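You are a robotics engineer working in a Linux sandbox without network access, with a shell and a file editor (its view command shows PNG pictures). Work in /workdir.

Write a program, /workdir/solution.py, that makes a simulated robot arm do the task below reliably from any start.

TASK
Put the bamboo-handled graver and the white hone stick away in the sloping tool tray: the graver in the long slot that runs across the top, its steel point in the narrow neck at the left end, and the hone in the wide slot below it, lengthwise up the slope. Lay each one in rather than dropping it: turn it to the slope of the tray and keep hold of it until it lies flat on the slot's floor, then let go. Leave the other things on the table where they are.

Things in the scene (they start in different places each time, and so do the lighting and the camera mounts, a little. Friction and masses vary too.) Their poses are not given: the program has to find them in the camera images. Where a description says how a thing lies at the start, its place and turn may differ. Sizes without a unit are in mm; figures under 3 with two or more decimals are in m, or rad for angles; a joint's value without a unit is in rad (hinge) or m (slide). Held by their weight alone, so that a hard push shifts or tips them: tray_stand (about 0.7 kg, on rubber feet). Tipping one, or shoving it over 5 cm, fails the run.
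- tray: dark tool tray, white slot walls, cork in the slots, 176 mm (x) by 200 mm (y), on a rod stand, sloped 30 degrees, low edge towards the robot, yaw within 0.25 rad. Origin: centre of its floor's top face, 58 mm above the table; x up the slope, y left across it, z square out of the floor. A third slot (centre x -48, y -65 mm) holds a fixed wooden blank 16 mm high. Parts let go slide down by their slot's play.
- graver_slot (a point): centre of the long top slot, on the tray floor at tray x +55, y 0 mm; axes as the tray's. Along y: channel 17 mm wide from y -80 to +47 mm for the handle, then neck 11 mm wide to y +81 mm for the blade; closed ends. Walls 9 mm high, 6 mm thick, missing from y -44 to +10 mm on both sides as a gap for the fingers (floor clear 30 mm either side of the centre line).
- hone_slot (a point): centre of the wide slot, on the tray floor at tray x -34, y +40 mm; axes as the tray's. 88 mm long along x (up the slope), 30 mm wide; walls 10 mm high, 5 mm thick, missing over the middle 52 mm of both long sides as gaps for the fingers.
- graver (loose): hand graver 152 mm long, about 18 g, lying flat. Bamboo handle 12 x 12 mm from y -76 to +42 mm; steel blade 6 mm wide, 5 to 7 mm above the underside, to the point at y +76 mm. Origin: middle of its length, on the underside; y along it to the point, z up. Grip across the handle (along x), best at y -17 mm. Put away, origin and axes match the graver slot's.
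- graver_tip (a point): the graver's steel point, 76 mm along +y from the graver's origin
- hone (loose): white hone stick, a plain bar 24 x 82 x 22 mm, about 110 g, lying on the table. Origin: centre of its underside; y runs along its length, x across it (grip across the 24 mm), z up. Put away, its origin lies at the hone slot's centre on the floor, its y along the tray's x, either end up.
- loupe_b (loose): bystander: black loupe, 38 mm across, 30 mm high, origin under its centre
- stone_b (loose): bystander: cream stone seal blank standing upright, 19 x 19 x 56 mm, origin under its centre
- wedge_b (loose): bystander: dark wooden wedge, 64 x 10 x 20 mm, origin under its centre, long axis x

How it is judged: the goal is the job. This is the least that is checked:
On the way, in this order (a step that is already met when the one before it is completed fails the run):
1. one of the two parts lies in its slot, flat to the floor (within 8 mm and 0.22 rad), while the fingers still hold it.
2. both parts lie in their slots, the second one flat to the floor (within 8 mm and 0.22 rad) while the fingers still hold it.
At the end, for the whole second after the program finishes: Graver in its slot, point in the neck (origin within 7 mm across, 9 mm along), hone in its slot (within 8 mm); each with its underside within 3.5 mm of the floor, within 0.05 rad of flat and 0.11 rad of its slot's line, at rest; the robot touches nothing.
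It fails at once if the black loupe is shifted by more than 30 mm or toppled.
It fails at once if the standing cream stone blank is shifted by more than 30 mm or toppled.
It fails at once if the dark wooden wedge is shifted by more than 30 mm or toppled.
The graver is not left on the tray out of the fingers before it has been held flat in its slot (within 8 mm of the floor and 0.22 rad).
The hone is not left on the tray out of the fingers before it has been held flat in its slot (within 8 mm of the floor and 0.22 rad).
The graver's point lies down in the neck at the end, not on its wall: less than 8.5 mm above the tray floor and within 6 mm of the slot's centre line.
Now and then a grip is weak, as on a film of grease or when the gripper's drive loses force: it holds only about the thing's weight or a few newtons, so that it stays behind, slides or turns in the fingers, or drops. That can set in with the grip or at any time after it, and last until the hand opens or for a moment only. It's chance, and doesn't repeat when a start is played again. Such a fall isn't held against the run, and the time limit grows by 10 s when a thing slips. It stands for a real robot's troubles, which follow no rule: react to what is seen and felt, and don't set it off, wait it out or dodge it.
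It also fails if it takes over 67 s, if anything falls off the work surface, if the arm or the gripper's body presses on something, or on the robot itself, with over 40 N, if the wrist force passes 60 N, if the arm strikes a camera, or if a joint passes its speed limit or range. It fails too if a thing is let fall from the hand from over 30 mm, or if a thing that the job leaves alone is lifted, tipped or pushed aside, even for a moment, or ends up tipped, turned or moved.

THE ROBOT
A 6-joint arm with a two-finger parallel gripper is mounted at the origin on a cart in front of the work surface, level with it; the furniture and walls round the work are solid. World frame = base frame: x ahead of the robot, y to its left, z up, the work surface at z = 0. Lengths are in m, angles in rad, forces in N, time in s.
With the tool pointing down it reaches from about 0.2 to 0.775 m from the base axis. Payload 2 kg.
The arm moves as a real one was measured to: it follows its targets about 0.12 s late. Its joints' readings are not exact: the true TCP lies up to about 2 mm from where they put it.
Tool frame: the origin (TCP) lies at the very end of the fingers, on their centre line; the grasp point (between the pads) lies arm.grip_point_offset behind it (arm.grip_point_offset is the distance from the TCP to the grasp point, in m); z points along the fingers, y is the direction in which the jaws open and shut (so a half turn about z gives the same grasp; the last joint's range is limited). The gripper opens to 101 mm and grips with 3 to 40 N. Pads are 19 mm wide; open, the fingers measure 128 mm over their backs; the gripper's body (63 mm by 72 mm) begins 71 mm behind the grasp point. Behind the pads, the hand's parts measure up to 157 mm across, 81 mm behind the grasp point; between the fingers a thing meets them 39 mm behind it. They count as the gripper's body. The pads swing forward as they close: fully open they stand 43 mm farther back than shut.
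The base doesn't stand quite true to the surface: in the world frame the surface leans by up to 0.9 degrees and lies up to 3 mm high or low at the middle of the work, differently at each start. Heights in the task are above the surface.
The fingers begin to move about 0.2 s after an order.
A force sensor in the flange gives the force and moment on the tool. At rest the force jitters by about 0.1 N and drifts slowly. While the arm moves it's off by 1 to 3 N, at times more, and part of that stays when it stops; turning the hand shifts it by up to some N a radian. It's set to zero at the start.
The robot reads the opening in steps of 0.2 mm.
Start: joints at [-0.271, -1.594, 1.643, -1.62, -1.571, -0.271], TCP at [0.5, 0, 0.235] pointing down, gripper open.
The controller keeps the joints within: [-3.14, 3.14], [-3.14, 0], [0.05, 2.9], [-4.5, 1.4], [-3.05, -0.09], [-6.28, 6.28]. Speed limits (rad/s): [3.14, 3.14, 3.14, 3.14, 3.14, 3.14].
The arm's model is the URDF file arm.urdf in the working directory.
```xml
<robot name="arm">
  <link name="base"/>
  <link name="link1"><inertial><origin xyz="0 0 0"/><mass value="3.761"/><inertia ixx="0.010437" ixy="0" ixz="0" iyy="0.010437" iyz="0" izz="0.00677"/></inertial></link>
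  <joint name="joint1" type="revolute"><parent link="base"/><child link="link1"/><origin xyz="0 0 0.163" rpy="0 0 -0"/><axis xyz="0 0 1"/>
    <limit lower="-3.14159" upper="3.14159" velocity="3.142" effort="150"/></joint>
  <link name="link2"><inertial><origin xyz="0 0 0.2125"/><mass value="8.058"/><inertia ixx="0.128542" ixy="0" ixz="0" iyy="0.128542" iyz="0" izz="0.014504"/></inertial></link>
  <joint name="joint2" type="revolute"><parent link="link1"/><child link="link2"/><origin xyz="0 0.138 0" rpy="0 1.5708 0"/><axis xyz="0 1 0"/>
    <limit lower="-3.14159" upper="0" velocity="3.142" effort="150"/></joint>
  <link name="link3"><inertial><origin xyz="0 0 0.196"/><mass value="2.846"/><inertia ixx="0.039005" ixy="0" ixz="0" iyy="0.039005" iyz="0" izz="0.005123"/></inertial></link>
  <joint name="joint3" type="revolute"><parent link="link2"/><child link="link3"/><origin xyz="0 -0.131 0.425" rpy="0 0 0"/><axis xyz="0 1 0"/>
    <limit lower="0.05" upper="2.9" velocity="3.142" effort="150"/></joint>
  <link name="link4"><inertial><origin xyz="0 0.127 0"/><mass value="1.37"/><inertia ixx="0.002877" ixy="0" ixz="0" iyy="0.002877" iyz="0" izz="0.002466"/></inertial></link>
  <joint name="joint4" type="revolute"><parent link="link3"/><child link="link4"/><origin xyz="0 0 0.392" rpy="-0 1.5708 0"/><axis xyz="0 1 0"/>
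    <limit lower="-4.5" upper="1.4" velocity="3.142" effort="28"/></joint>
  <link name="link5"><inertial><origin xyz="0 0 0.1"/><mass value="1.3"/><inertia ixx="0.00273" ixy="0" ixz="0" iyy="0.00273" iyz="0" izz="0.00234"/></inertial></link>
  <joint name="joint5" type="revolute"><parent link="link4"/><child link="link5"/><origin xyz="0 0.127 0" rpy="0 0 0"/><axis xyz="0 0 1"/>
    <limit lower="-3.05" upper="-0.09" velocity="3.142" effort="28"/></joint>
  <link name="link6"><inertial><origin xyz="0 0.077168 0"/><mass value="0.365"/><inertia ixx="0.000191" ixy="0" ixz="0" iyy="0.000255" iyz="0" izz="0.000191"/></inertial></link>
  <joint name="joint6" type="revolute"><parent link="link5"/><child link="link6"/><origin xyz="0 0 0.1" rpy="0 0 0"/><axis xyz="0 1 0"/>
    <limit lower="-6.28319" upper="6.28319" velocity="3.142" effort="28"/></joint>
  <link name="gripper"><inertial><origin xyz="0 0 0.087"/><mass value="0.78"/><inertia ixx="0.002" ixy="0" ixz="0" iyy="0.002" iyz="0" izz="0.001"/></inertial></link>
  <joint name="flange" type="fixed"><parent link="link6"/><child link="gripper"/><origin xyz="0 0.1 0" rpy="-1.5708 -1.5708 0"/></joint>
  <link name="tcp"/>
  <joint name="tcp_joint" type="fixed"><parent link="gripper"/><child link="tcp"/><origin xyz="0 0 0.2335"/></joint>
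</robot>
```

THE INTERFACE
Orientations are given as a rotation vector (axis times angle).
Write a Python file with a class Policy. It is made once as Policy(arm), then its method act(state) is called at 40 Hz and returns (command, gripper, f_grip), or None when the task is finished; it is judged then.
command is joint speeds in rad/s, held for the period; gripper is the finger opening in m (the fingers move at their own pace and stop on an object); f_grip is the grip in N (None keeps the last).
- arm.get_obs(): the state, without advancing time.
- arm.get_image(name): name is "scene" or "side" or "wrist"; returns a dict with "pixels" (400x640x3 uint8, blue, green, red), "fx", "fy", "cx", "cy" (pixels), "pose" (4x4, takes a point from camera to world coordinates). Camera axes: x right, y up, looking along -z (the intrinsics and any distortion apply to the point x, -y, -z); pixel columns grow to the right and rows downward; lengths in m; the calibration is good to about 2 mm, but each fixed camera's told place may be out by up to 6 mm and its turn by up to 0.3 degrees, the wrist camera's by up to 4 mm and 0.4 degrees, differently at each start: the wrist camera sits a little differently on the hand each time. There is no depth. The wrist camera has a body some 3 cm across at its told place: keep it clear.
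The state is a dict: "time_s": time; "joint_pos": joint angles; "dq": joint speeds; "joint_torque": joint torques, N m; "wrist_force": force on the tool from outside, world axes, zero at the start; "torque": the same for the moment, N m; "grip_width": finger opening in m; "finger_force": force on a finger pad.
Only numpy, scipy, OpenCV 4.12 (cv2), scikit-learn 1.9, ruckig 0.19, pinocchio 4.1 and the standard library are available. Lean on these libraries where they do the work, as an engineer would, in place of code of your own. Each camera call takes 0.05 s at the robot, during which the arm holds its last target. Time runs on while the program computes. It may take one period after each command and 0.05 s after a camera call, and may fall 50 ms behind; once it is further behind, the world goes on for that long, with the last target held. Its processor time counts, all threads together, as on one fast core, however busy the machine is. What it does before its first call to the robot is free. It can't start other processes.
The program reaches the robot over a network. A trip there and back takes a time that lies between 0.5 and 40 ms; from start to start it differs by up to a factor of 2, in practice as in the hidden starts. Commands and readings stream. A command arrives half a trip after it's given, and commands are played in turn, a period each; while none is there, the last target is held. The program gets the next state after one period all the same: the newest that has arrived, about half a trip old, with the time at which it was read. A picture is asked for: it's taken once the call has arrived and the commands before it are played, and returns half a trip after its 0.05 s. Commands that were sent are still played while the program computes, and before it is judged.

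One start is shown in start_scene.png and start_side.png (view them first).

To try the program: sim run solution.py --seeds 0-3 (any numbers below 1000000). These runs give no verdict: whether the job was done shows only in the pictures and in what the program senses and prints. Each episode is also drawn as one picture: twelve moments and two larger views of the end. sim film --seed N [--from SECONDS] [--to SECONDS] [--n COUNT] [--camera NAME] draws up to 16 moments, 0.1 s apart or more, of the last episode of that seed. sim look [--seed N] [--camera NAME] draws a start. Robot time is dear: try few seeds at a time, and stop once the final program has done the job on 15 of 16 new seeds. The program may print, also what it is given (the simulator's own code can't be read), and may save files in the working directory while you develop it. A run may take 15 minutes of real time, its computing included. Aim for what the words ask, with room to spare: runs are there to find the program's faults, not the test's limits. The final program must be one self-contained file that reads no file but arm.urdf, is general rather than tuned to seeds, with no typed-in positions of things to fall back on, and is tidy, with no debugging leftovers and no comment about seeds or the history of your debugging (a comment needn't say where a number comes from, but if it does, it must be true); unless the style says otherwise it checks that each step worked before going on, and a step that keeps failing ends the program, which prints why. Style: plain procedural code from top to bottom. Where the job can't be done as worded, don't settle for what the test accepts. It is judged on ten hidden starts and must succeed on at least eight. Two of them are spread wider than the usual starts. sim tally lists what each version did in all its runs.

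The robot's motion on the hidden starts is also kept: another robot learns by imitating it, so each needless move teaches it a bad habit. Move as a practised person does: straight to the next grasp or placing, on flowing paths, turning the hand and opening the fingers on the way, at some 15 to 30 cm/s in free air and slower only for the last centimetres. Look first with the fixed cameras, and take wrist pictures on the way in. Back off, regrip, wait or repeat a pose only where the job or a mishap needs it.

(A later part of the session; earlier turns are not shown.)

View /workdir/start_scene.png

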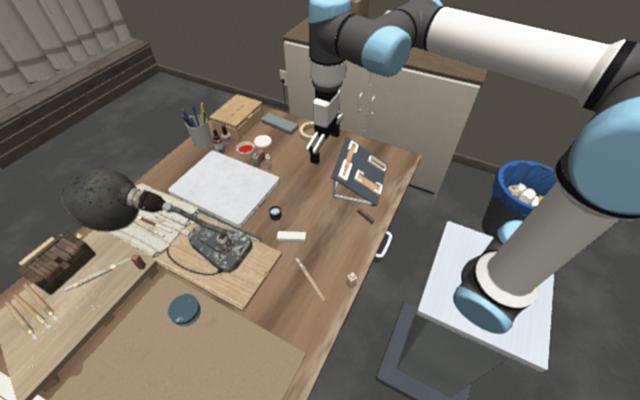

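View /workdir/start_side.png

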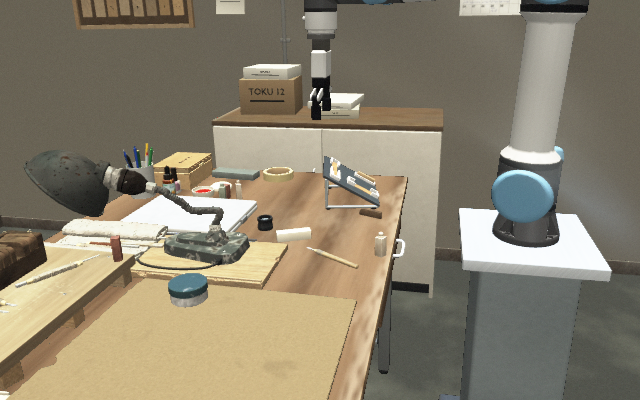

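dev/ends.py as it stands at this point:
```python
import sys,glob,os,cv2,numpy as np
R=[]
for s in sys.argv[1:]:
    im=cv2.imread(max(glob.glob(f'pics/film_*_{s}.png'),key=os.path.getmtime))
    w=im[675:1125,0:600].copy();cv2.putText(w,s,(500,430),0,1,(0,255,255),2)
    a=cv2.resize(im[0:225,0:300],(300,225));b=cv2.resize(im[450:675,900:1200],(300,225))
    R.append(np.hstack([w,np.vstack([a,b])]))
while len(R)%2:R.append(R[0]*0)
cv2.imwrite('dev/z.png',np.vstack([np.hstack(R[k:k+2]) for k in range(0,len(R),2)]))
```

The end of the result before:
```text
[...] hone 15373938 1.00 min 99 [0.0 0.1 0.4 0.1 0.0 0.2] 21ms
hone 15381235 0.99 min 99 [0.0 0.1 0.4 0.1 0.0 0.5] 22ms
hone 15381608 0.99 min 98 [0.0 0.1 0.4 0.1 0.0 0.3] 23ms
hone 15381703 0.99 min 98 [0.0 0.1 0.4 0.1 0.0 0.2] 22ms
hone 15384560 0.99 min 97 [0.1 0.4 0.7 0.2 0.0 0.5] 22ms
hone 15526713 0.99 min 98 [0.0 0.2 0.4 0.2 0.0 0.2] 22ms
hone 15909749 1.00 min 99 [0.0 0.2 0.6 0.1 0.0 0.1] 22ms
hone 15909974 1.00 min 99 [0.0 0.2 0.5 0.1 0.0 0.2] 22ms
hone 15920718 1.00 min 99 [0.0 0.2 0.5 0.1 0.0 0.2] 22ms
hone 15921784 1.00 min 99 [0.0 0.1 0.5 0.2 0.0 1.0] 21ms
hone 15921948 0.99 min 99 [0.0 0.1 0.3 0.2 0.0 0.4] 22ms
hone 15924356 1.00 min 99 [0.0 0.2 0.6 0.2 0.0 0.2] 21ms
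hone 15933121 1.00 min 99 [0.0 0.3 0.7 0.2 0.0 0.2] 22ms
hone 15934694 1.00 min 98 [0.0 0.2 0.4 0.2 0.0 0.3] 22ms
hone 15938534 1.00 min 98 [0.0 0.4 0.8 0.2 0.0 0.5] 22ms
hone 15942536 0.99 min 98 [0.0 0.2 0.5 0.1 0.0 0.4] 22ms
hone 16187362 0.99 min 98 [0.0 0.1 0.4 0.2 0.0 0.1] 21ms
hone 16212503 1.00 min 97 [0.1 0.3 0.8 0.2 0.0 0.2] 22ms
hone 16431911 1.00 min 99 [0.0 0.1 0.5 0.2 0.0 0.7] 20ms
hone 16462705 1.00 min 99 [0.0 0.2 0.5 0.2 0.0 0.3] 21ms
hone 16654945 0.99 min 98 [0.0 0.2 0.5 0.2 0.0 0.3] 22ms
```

```bash
cd /workdir && sim run solution.py --seeds 200-205 | grep -v drawn; python dev/ends.py 200 201 202 203 204 205
```

View /workdir/dev/z.png

```text
seed 200: ran (19.82 s, 0.82 s of it while the program computed)
  peaks (forces smoothed over 0.04 s; joint_speed as a share of its limit): {'wrist_N': 8.3, 'joint_speed': 0.77}
seed 201: ran (17.47 s, 0.77 s of it while the program computed)
  peaks (forces smoothed over 0.04 s; joint_speed as a share of its limit): {'wrist_N': 11.75, 'joint_speed': 0.47}
seed 202: ran (16.45 s, 0.86 s of it while the program computed)
  peaks (forces smoothed over 0.04 s; joint_speed as a share of its limit): {'wrist_N': 12.24, 'joint_speed': 0.88}
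seed 203: ran (18.86 s, 0.93 s of it while the program computed)
  peaks (forces smoothed over 0.04 s; joint_speed as a share of its limit): {'wrist_N': 5.97, 'joint_speed': 0.82}
seed 204: ran (18.21 s, 0.72 s of it while the program computed)
  peaks (forces smoothed over 0.04 s; joint_speed as a share of its limit): {'wrist_N': 10.0, 'joint_speed': 0.5}
seed 205: ran (17.22 s, 0.79 s of it while the program computed)
  peaks (forces smoothed over 0.04 s; joint_speed as a share of its limit): {'wrist_N': 15.03, 'joint_speed': 0.81}
6 run
```

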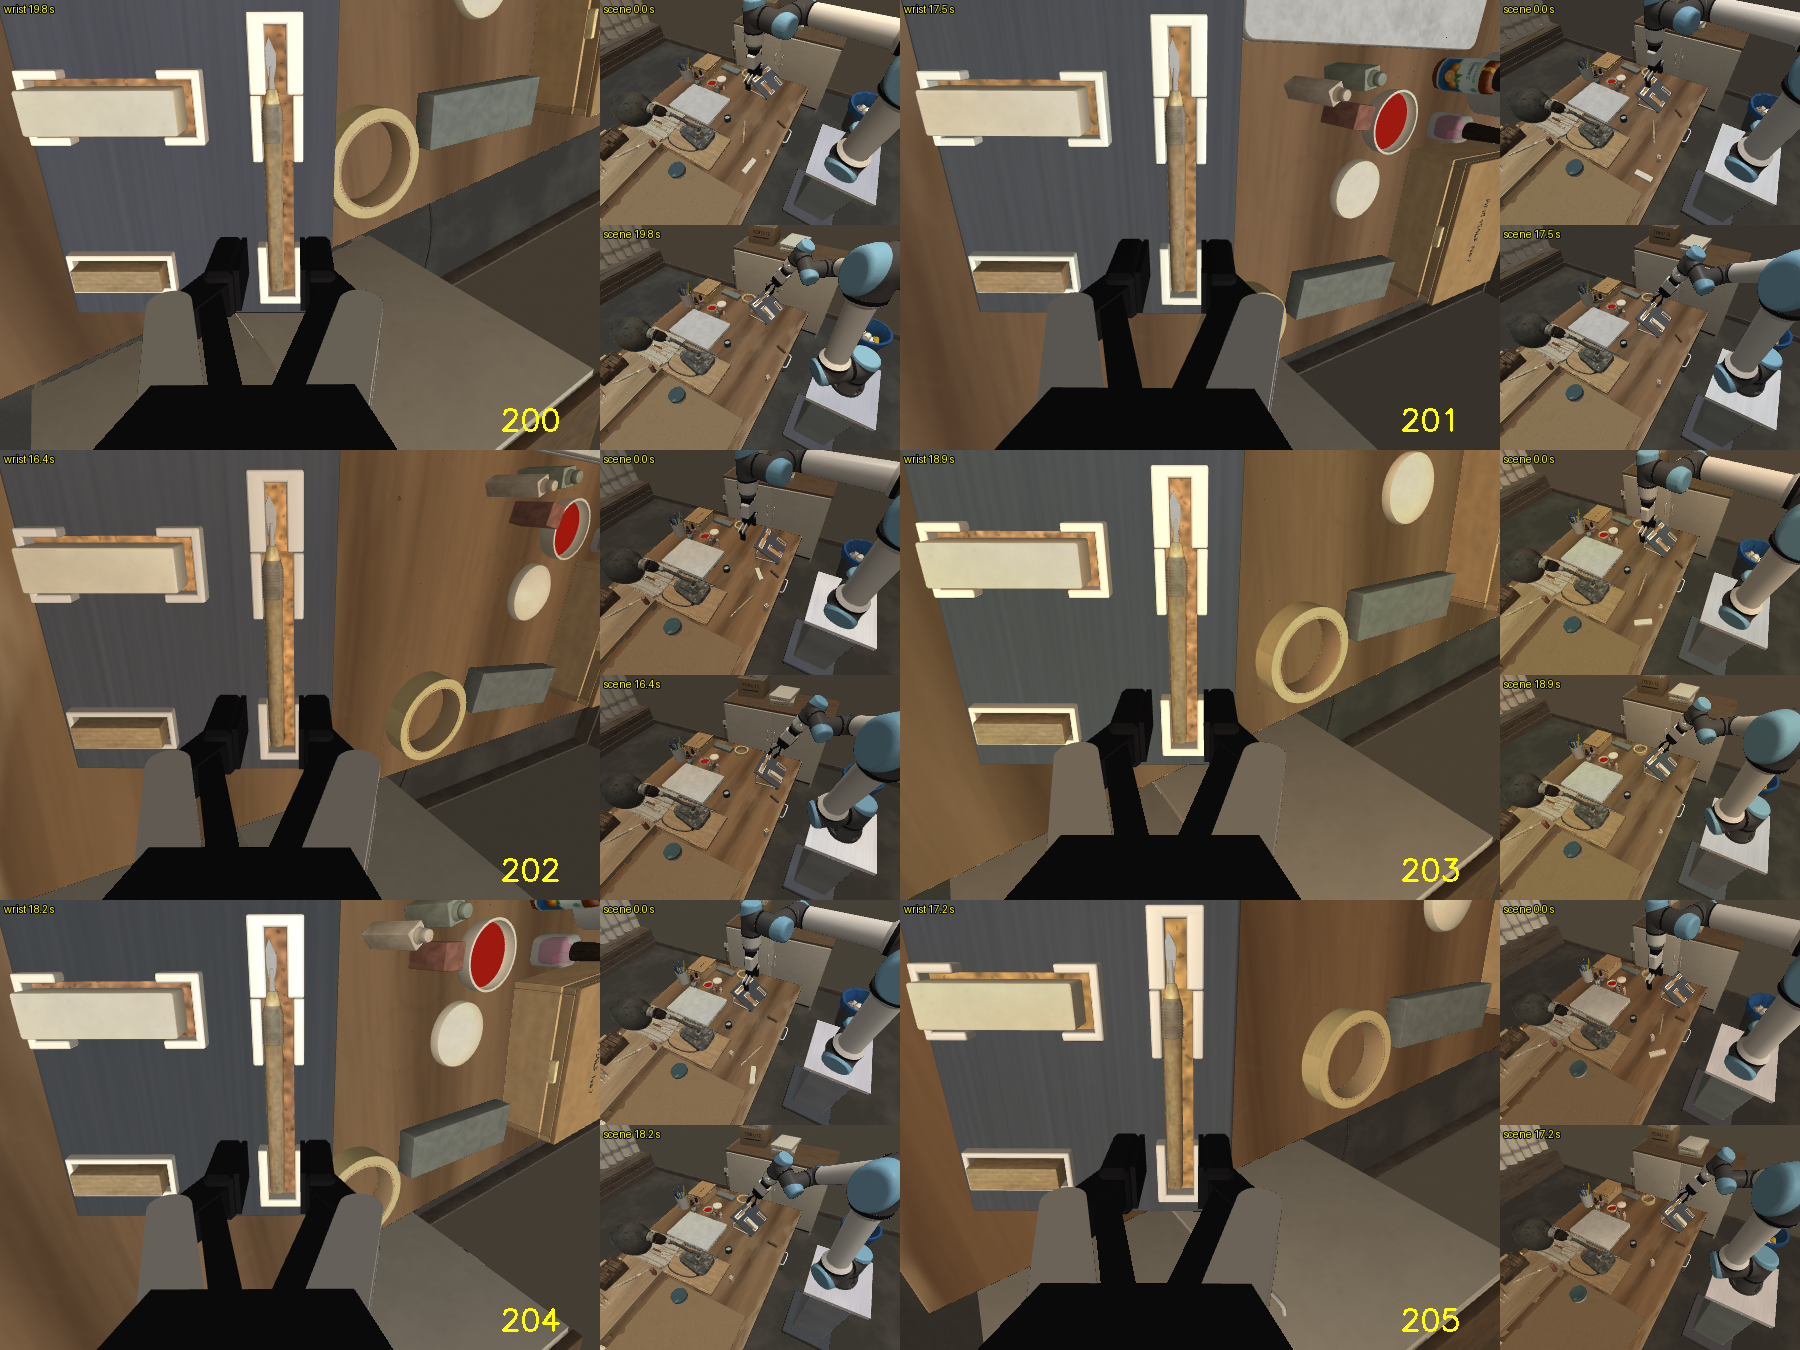

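```bash
cd /workdir && sim run solution.py --seeds 206-210 | grep -v drawn; python dev/ends.py 206 207 208 209 210
```

View /workdir/dev/z.png

```text
seed 206: ran (16.37 s, 0.79 s of it while the program computed)
  peaks (forces smoothed over 0.04 s; joint_speed as a share of its limit): {'wrist_N': 12.82, 'joint_speed': 0.76}
seed 207: ran (26.53 s, 0.9 s of it while the program computed)
  peaks (forces smoothed over 0.04 s; joint_speed as a share of its limit): {'wrist_N': 14.56, 'joint_speed': 0.33}
  printed:
    Mishap with the hone: it slipped out of the fingers.
    Mishap with the graver: it slipped out of the fingers.
seed 208: ran (15.82 s, 0.75 s of it while the program computed)
  peaks (forces smoothed over 0.04 s; joint_speed as a share of its limit): {'wrist_N': 9.02, 'joint_speed': 0.71}
seed 209: ran (17.0 s, 0.77 s of it while the program computed)
  peaks (forces smoothed over 0.04 s; joint_speed as a share of its limit): {'wrist_N': 11.63, 'joint_speed': 0.32}
seed 210: ran (18.62 s, 0.83 s of it while the program computed)
  peaks (forces smoothed over 0.04 s; joint_speed as a share of its limit): {'wrist_N': 16.22, 'joint_speed': 0.69}
5 run
```

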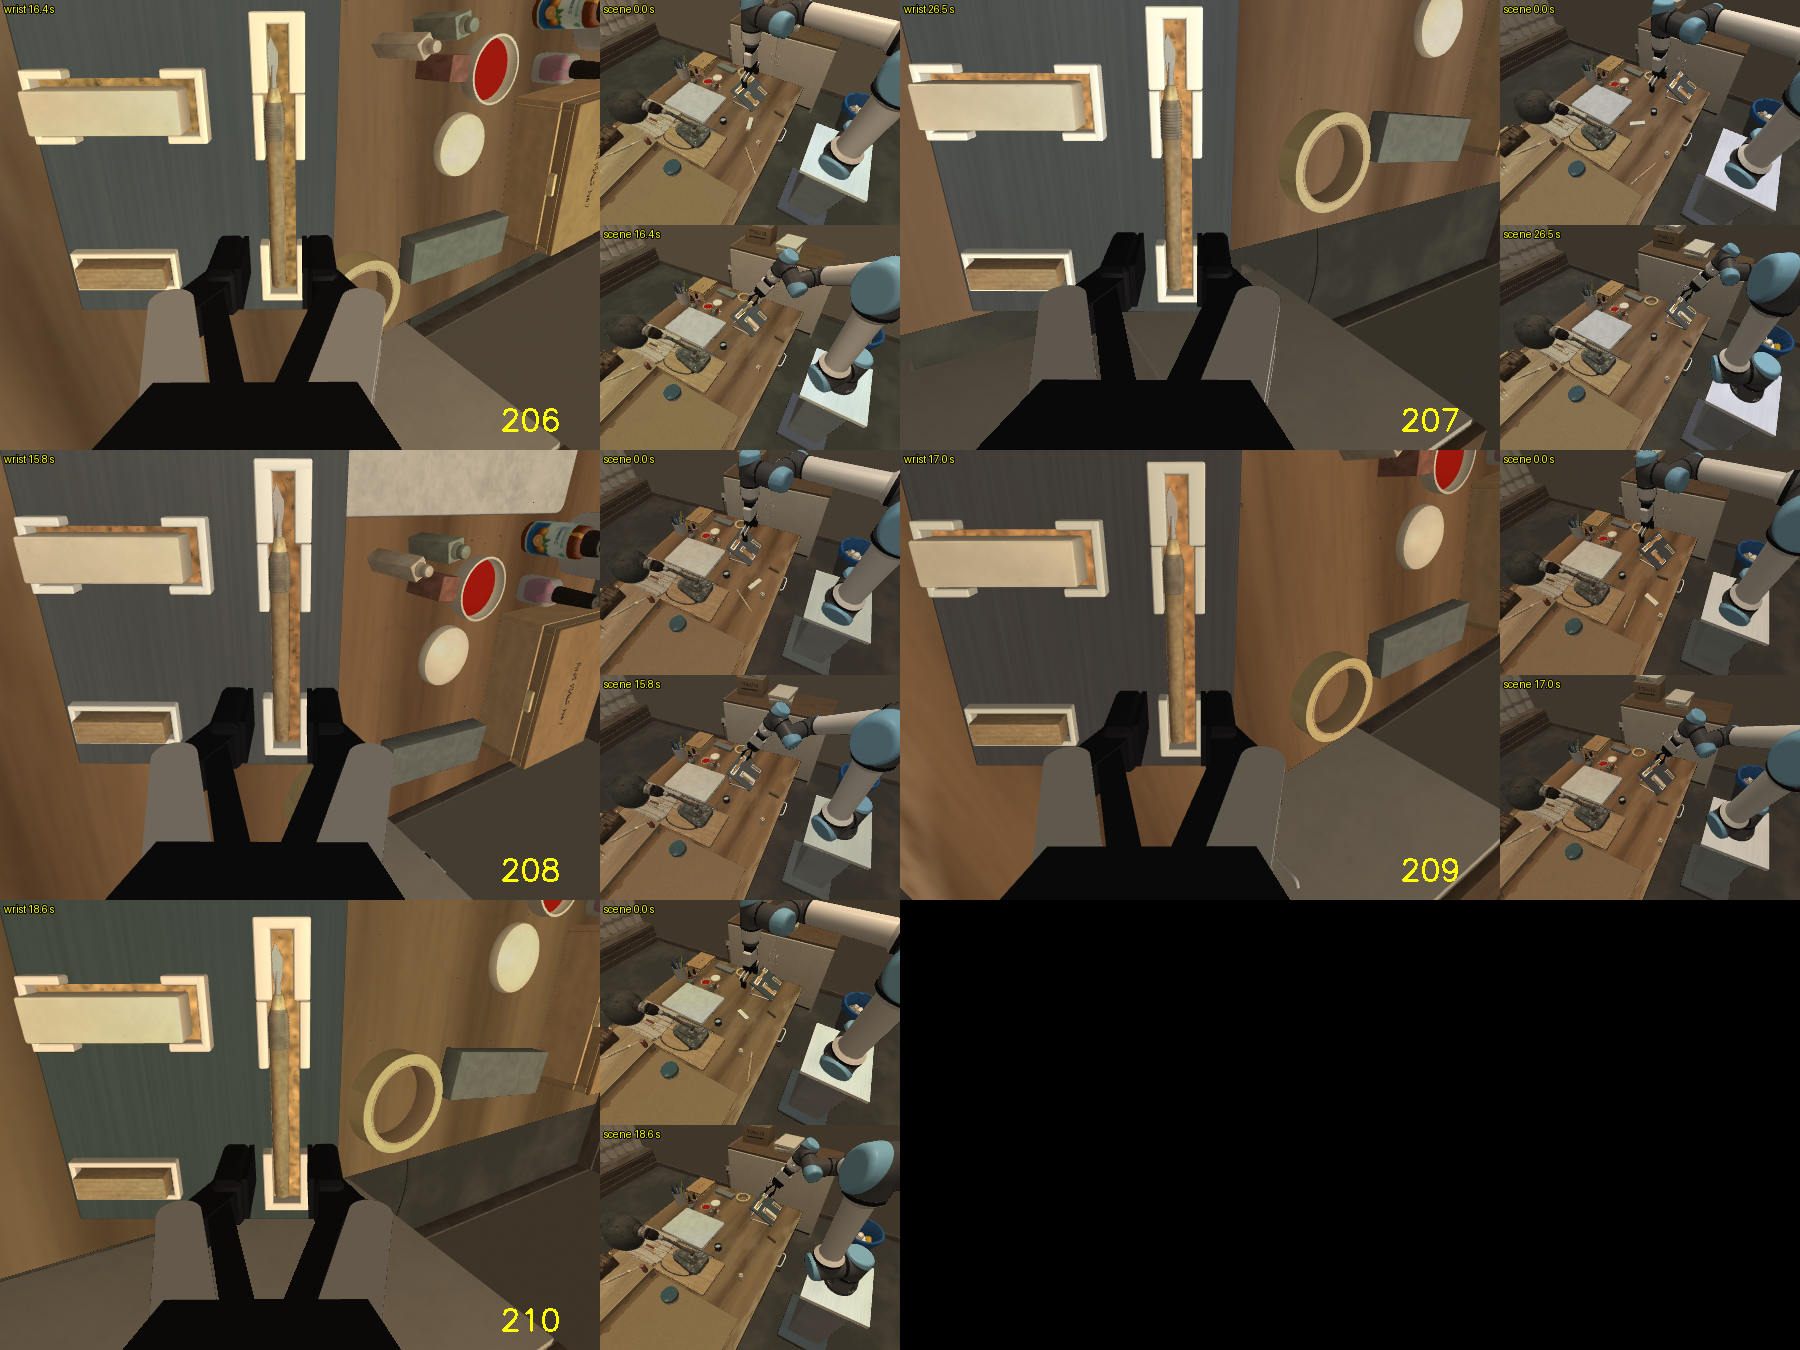

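```bash
cd /workdir && sim film --seed 207 --from 1.8 --to 7.8 --n 16 --camera wrist; sim film --seed 207 --from 12.5 --to 22 --n 16 --camera wrist; python -c "
import cv2,numpy as np,glob,os
f=sorted(glob.glob('pics/part_*_207.png'),key=os.path.getmtime)[-2:];cv2.imwrite('dev/z.png',np.vstack([cv2.imread(x) for x in f]))"
```

View /workdir/dev/z.png

```text
picture: /workdir/pics/part_2_207.png
picture: /workdir/pics/part_3_207.png
```

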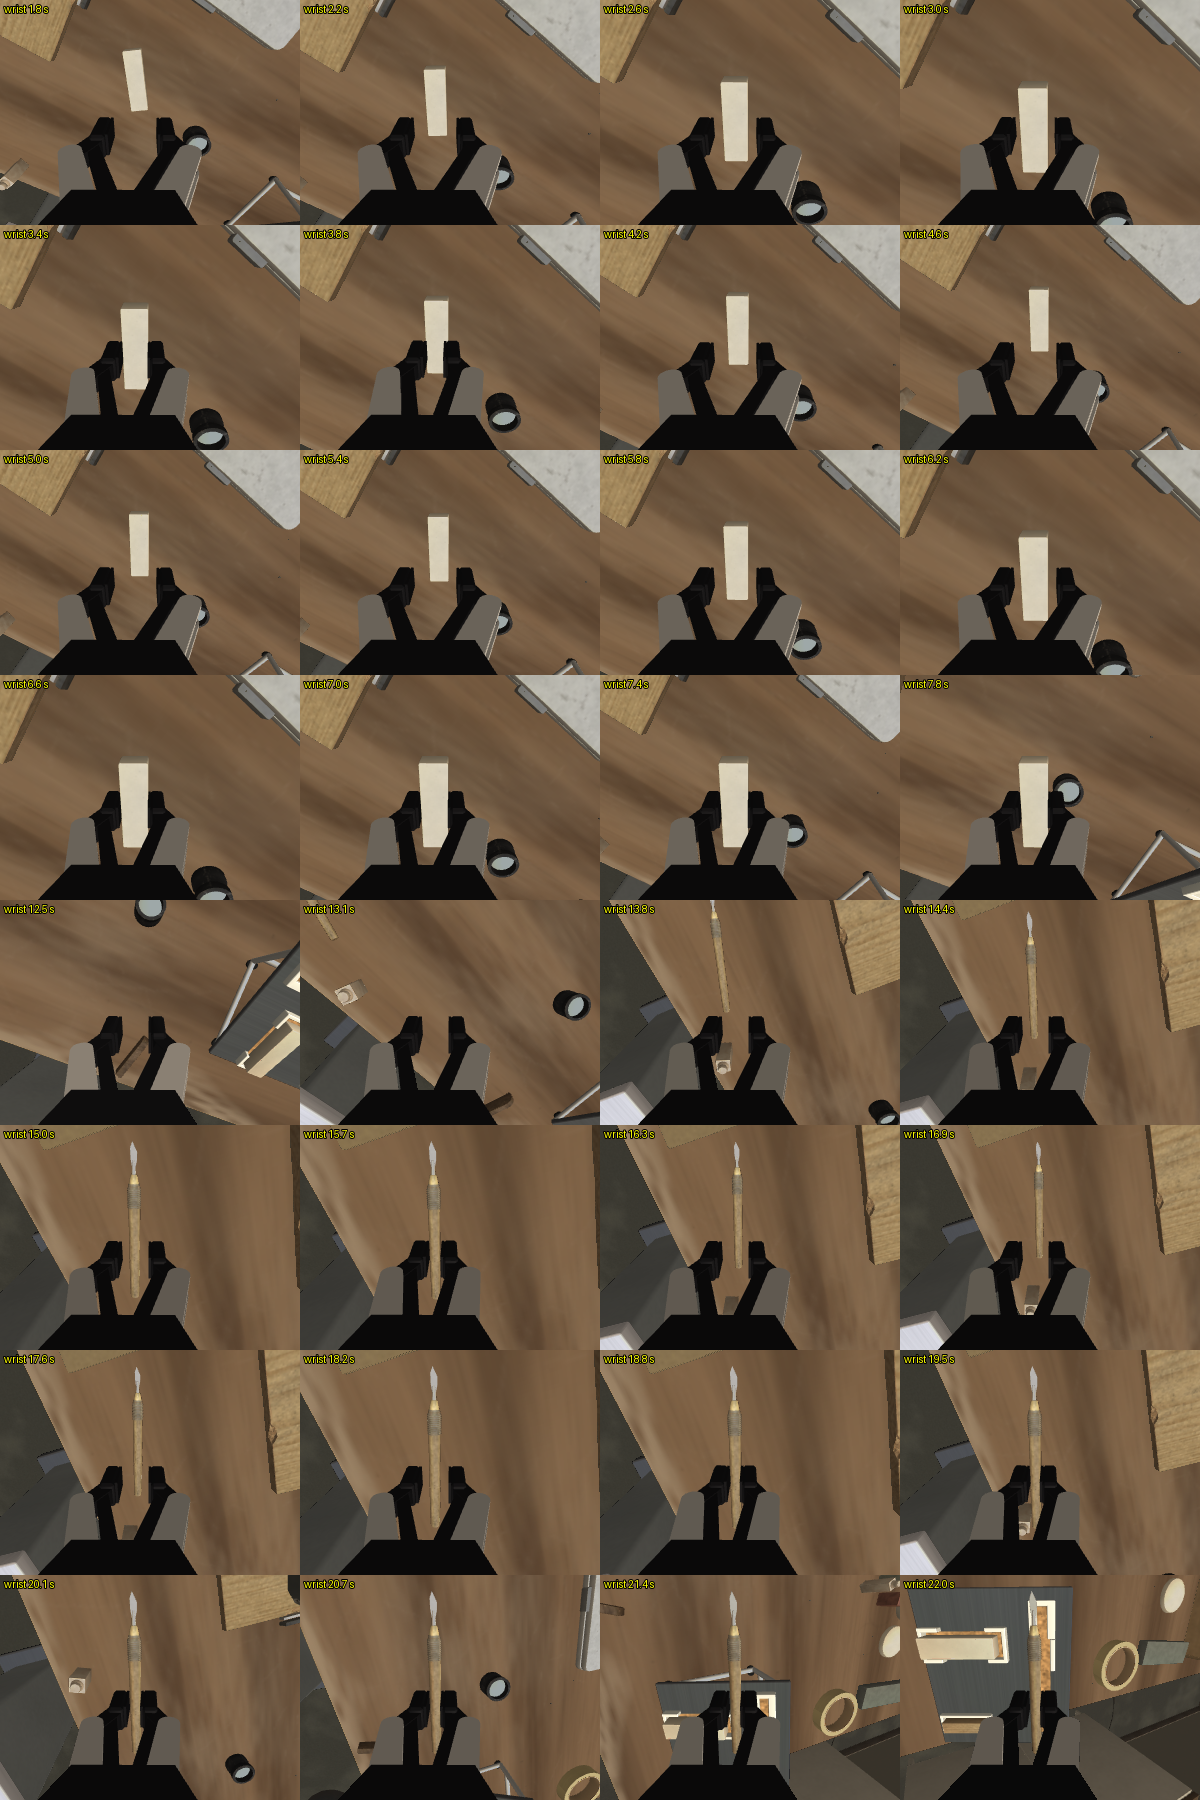

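```bash
cd /workdir && sim run solution.py --seeds 211-215 | grep -v drawn; python dev/ends.py 211 212 213 214 215
```

View /workdir/dev/z.png

```text
seed 211: ran (17.49 s, 0.77 s of it while the program computed)
  peaks (forces smoothed over 0.04 s; joint_speed as a share of its limit): {'wrist_N': 9.79, 'joint_speed': 0.5}
seed 212: ran (19.05 s, 0.8 s of it while the program computed)
  peaks (forces smoothed over 0.04 s; joint_speed as a share of its limit): {'wrist_N': 9.3, 'joint_speed': 0.49}
seed 213: ran (19.05 s, 0.78 s of it while the program computed)
  peaks (forces smoothed over 0.04 s; joint_speed as a share of its limit): {'wrist_N': 11.31, 'joint_speed': 0.81}
seed 214: ran (16.94 s, 0.74 s of it while the program computed)
  peaks (forces smoothed over 0.04 s; joint_speed as a share of its limit): {'wrist_N': 17.01, 'joint_speed': 0.8}
seed 215: ran (18.3 s, 0.79 s of it while the program computed)
  peaks (forces smoothed over 0.04 s; joint_speed as a share of its limit): {'wrist_N': 9.38, 'joint_speed': 0.46}
5 run
```

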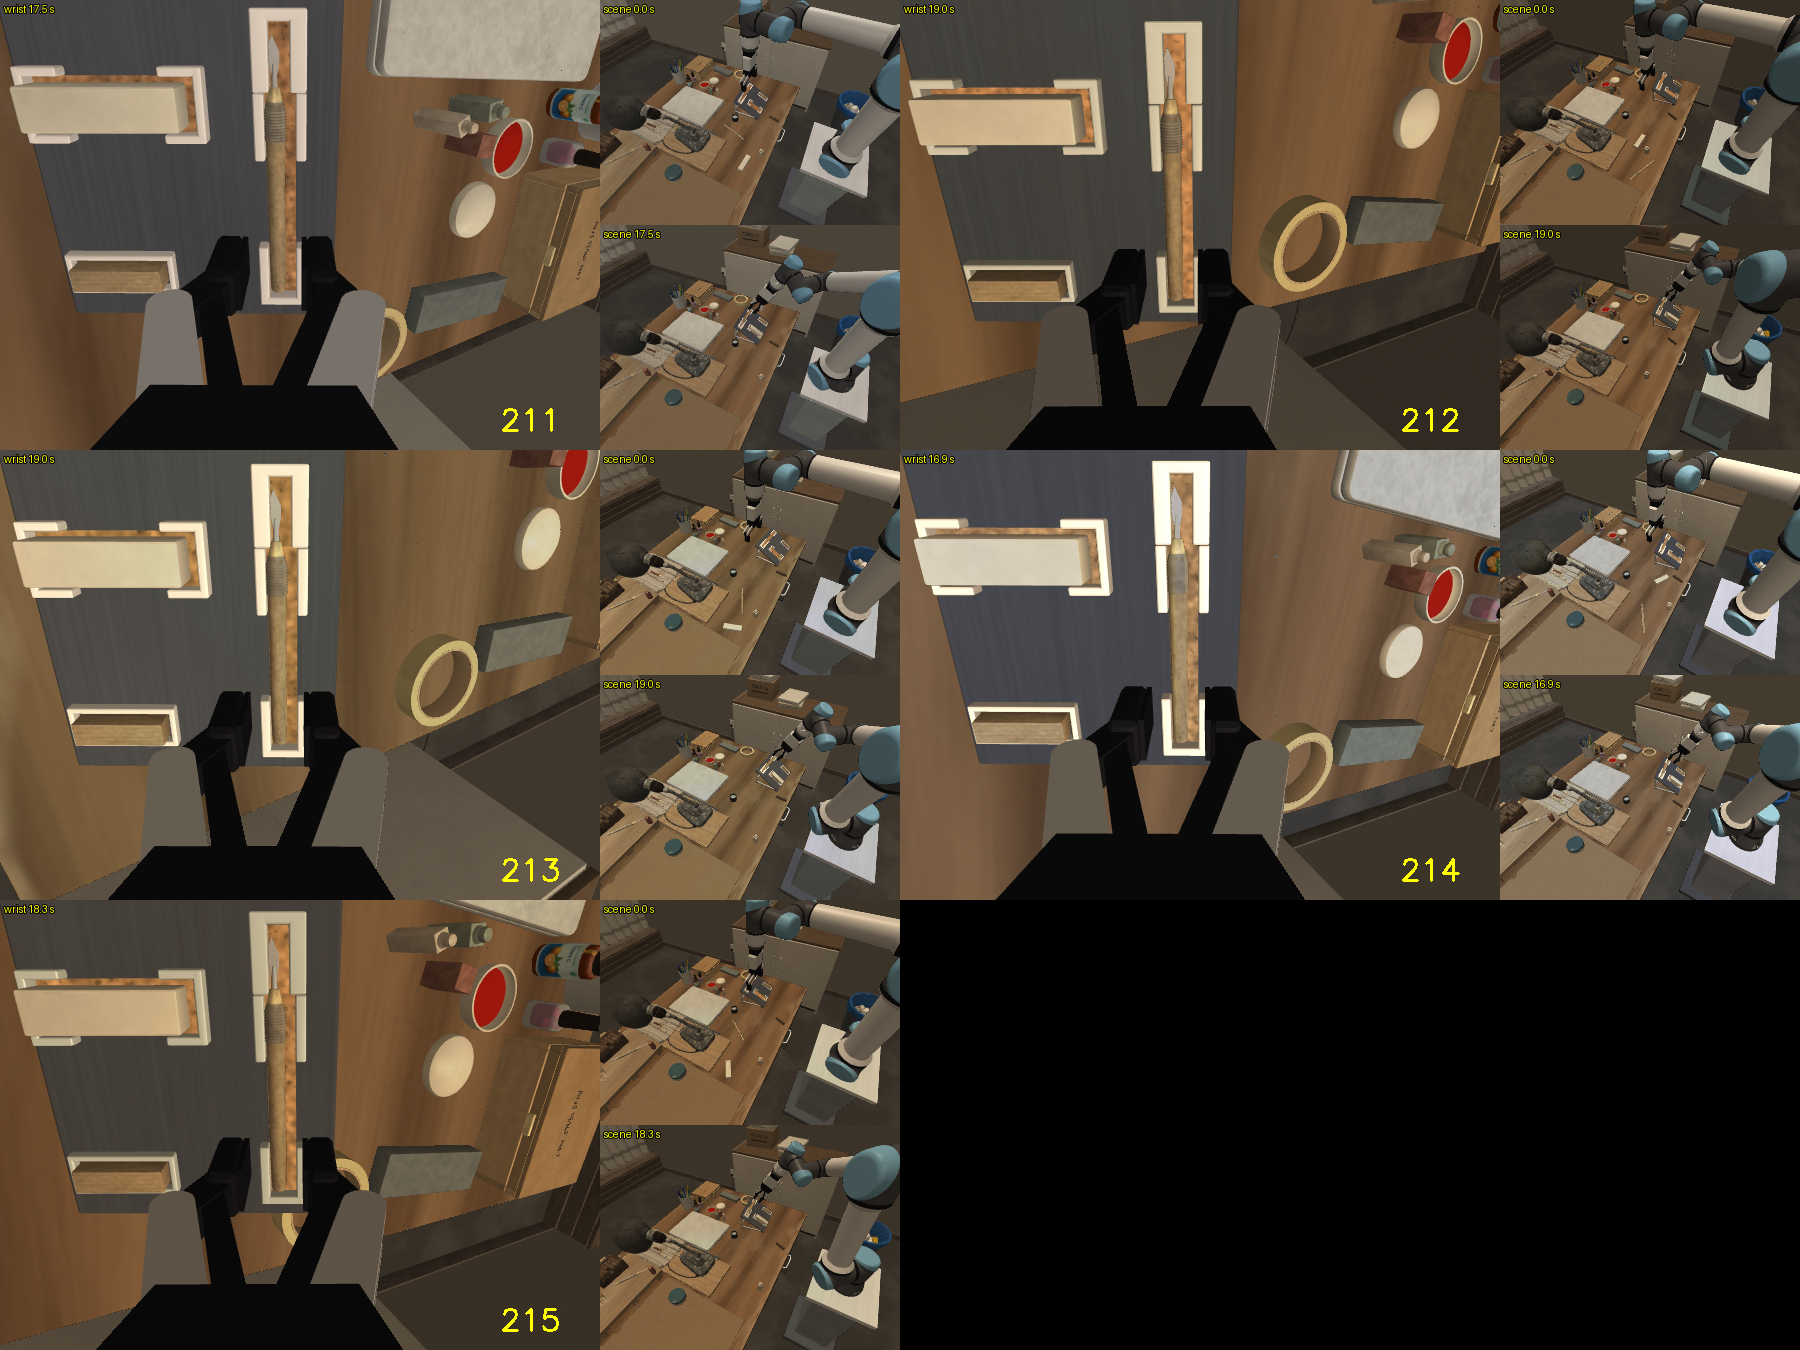

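```bash
cd /workdir && sim tally | tail -40; grep -n -i -E 'seed|debug|open\(' solution.py; wc -l solution.py
```

```text
versions 1-5: 23 runs
version 6, dev/run.py: 5 runs, on seeds 0-4; peak wrist force 33 N, highest fall 0 mm, largest shift of a thing to be left alone 0 mm
version 7, dev/run.py: 8 runs, on seeds 0-4,6-8; peak wrist force 13 N, highest fall 0 mm, largest shift of a thing to be left alone 0 mm
version 8, dev/run.py: 1 runs, on seeds 2; peak wrist force 63 N, highest fall 64 mm, largest shift of a thing to be left alone 2 mm
version 9, dev/run.py: 1 runs, on seeds 6; peak wrist force 12 N, highest fall 50 mm, largest shift of a thing to be left alone 0 mm
version 10, dev/run.py: 10 runs, on seeds 2,9-17; peak wrist force 14 N, highest fall 1 mm, largest shift of a thing to be left alone 0 mm
version 11, dev/run.py: 1 runs, on seeds 3; peak wrist force 12 N, highest fall 1 mm, largest shift of a thing to be left alone 0 mm
version 12, dev/run.py: 1 runs, on seeds 8; peak wrist force 38 N, highest fall 4 mm, largest shift of a thing to be left alone 0 mm
version 13, dev/run.py: 1 runs, on seeds 11; peak wrist force 12 N, highest fall 0 mm, largest shift of a thing to be left alone 0 mm
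version 14, dev/run.py: 1 runs, on seeds 2; peak wrist force 13 N, highest fall 64 mm, largest shift of a thing to be left alone 0 mm
version 15, solution.py: 10 runs, on seeds 100-109; peak wrist force 20 N, highest fall 0 mm, largest shift of a thing to be left alone 0 mm
version 16, dev/run.py: 1 runs, on seeds 106; peak wrist force 8 N, highest fall 0 mm, largest shift of a thing to be left alone 0 mm
version 17, solution.py as it stands: 16 runs, on seeds 200-215; peak wrist force 17 N, highest fall 0 mm, largest shift of a thing to be left alone 0 mm
1089 solution.py
```

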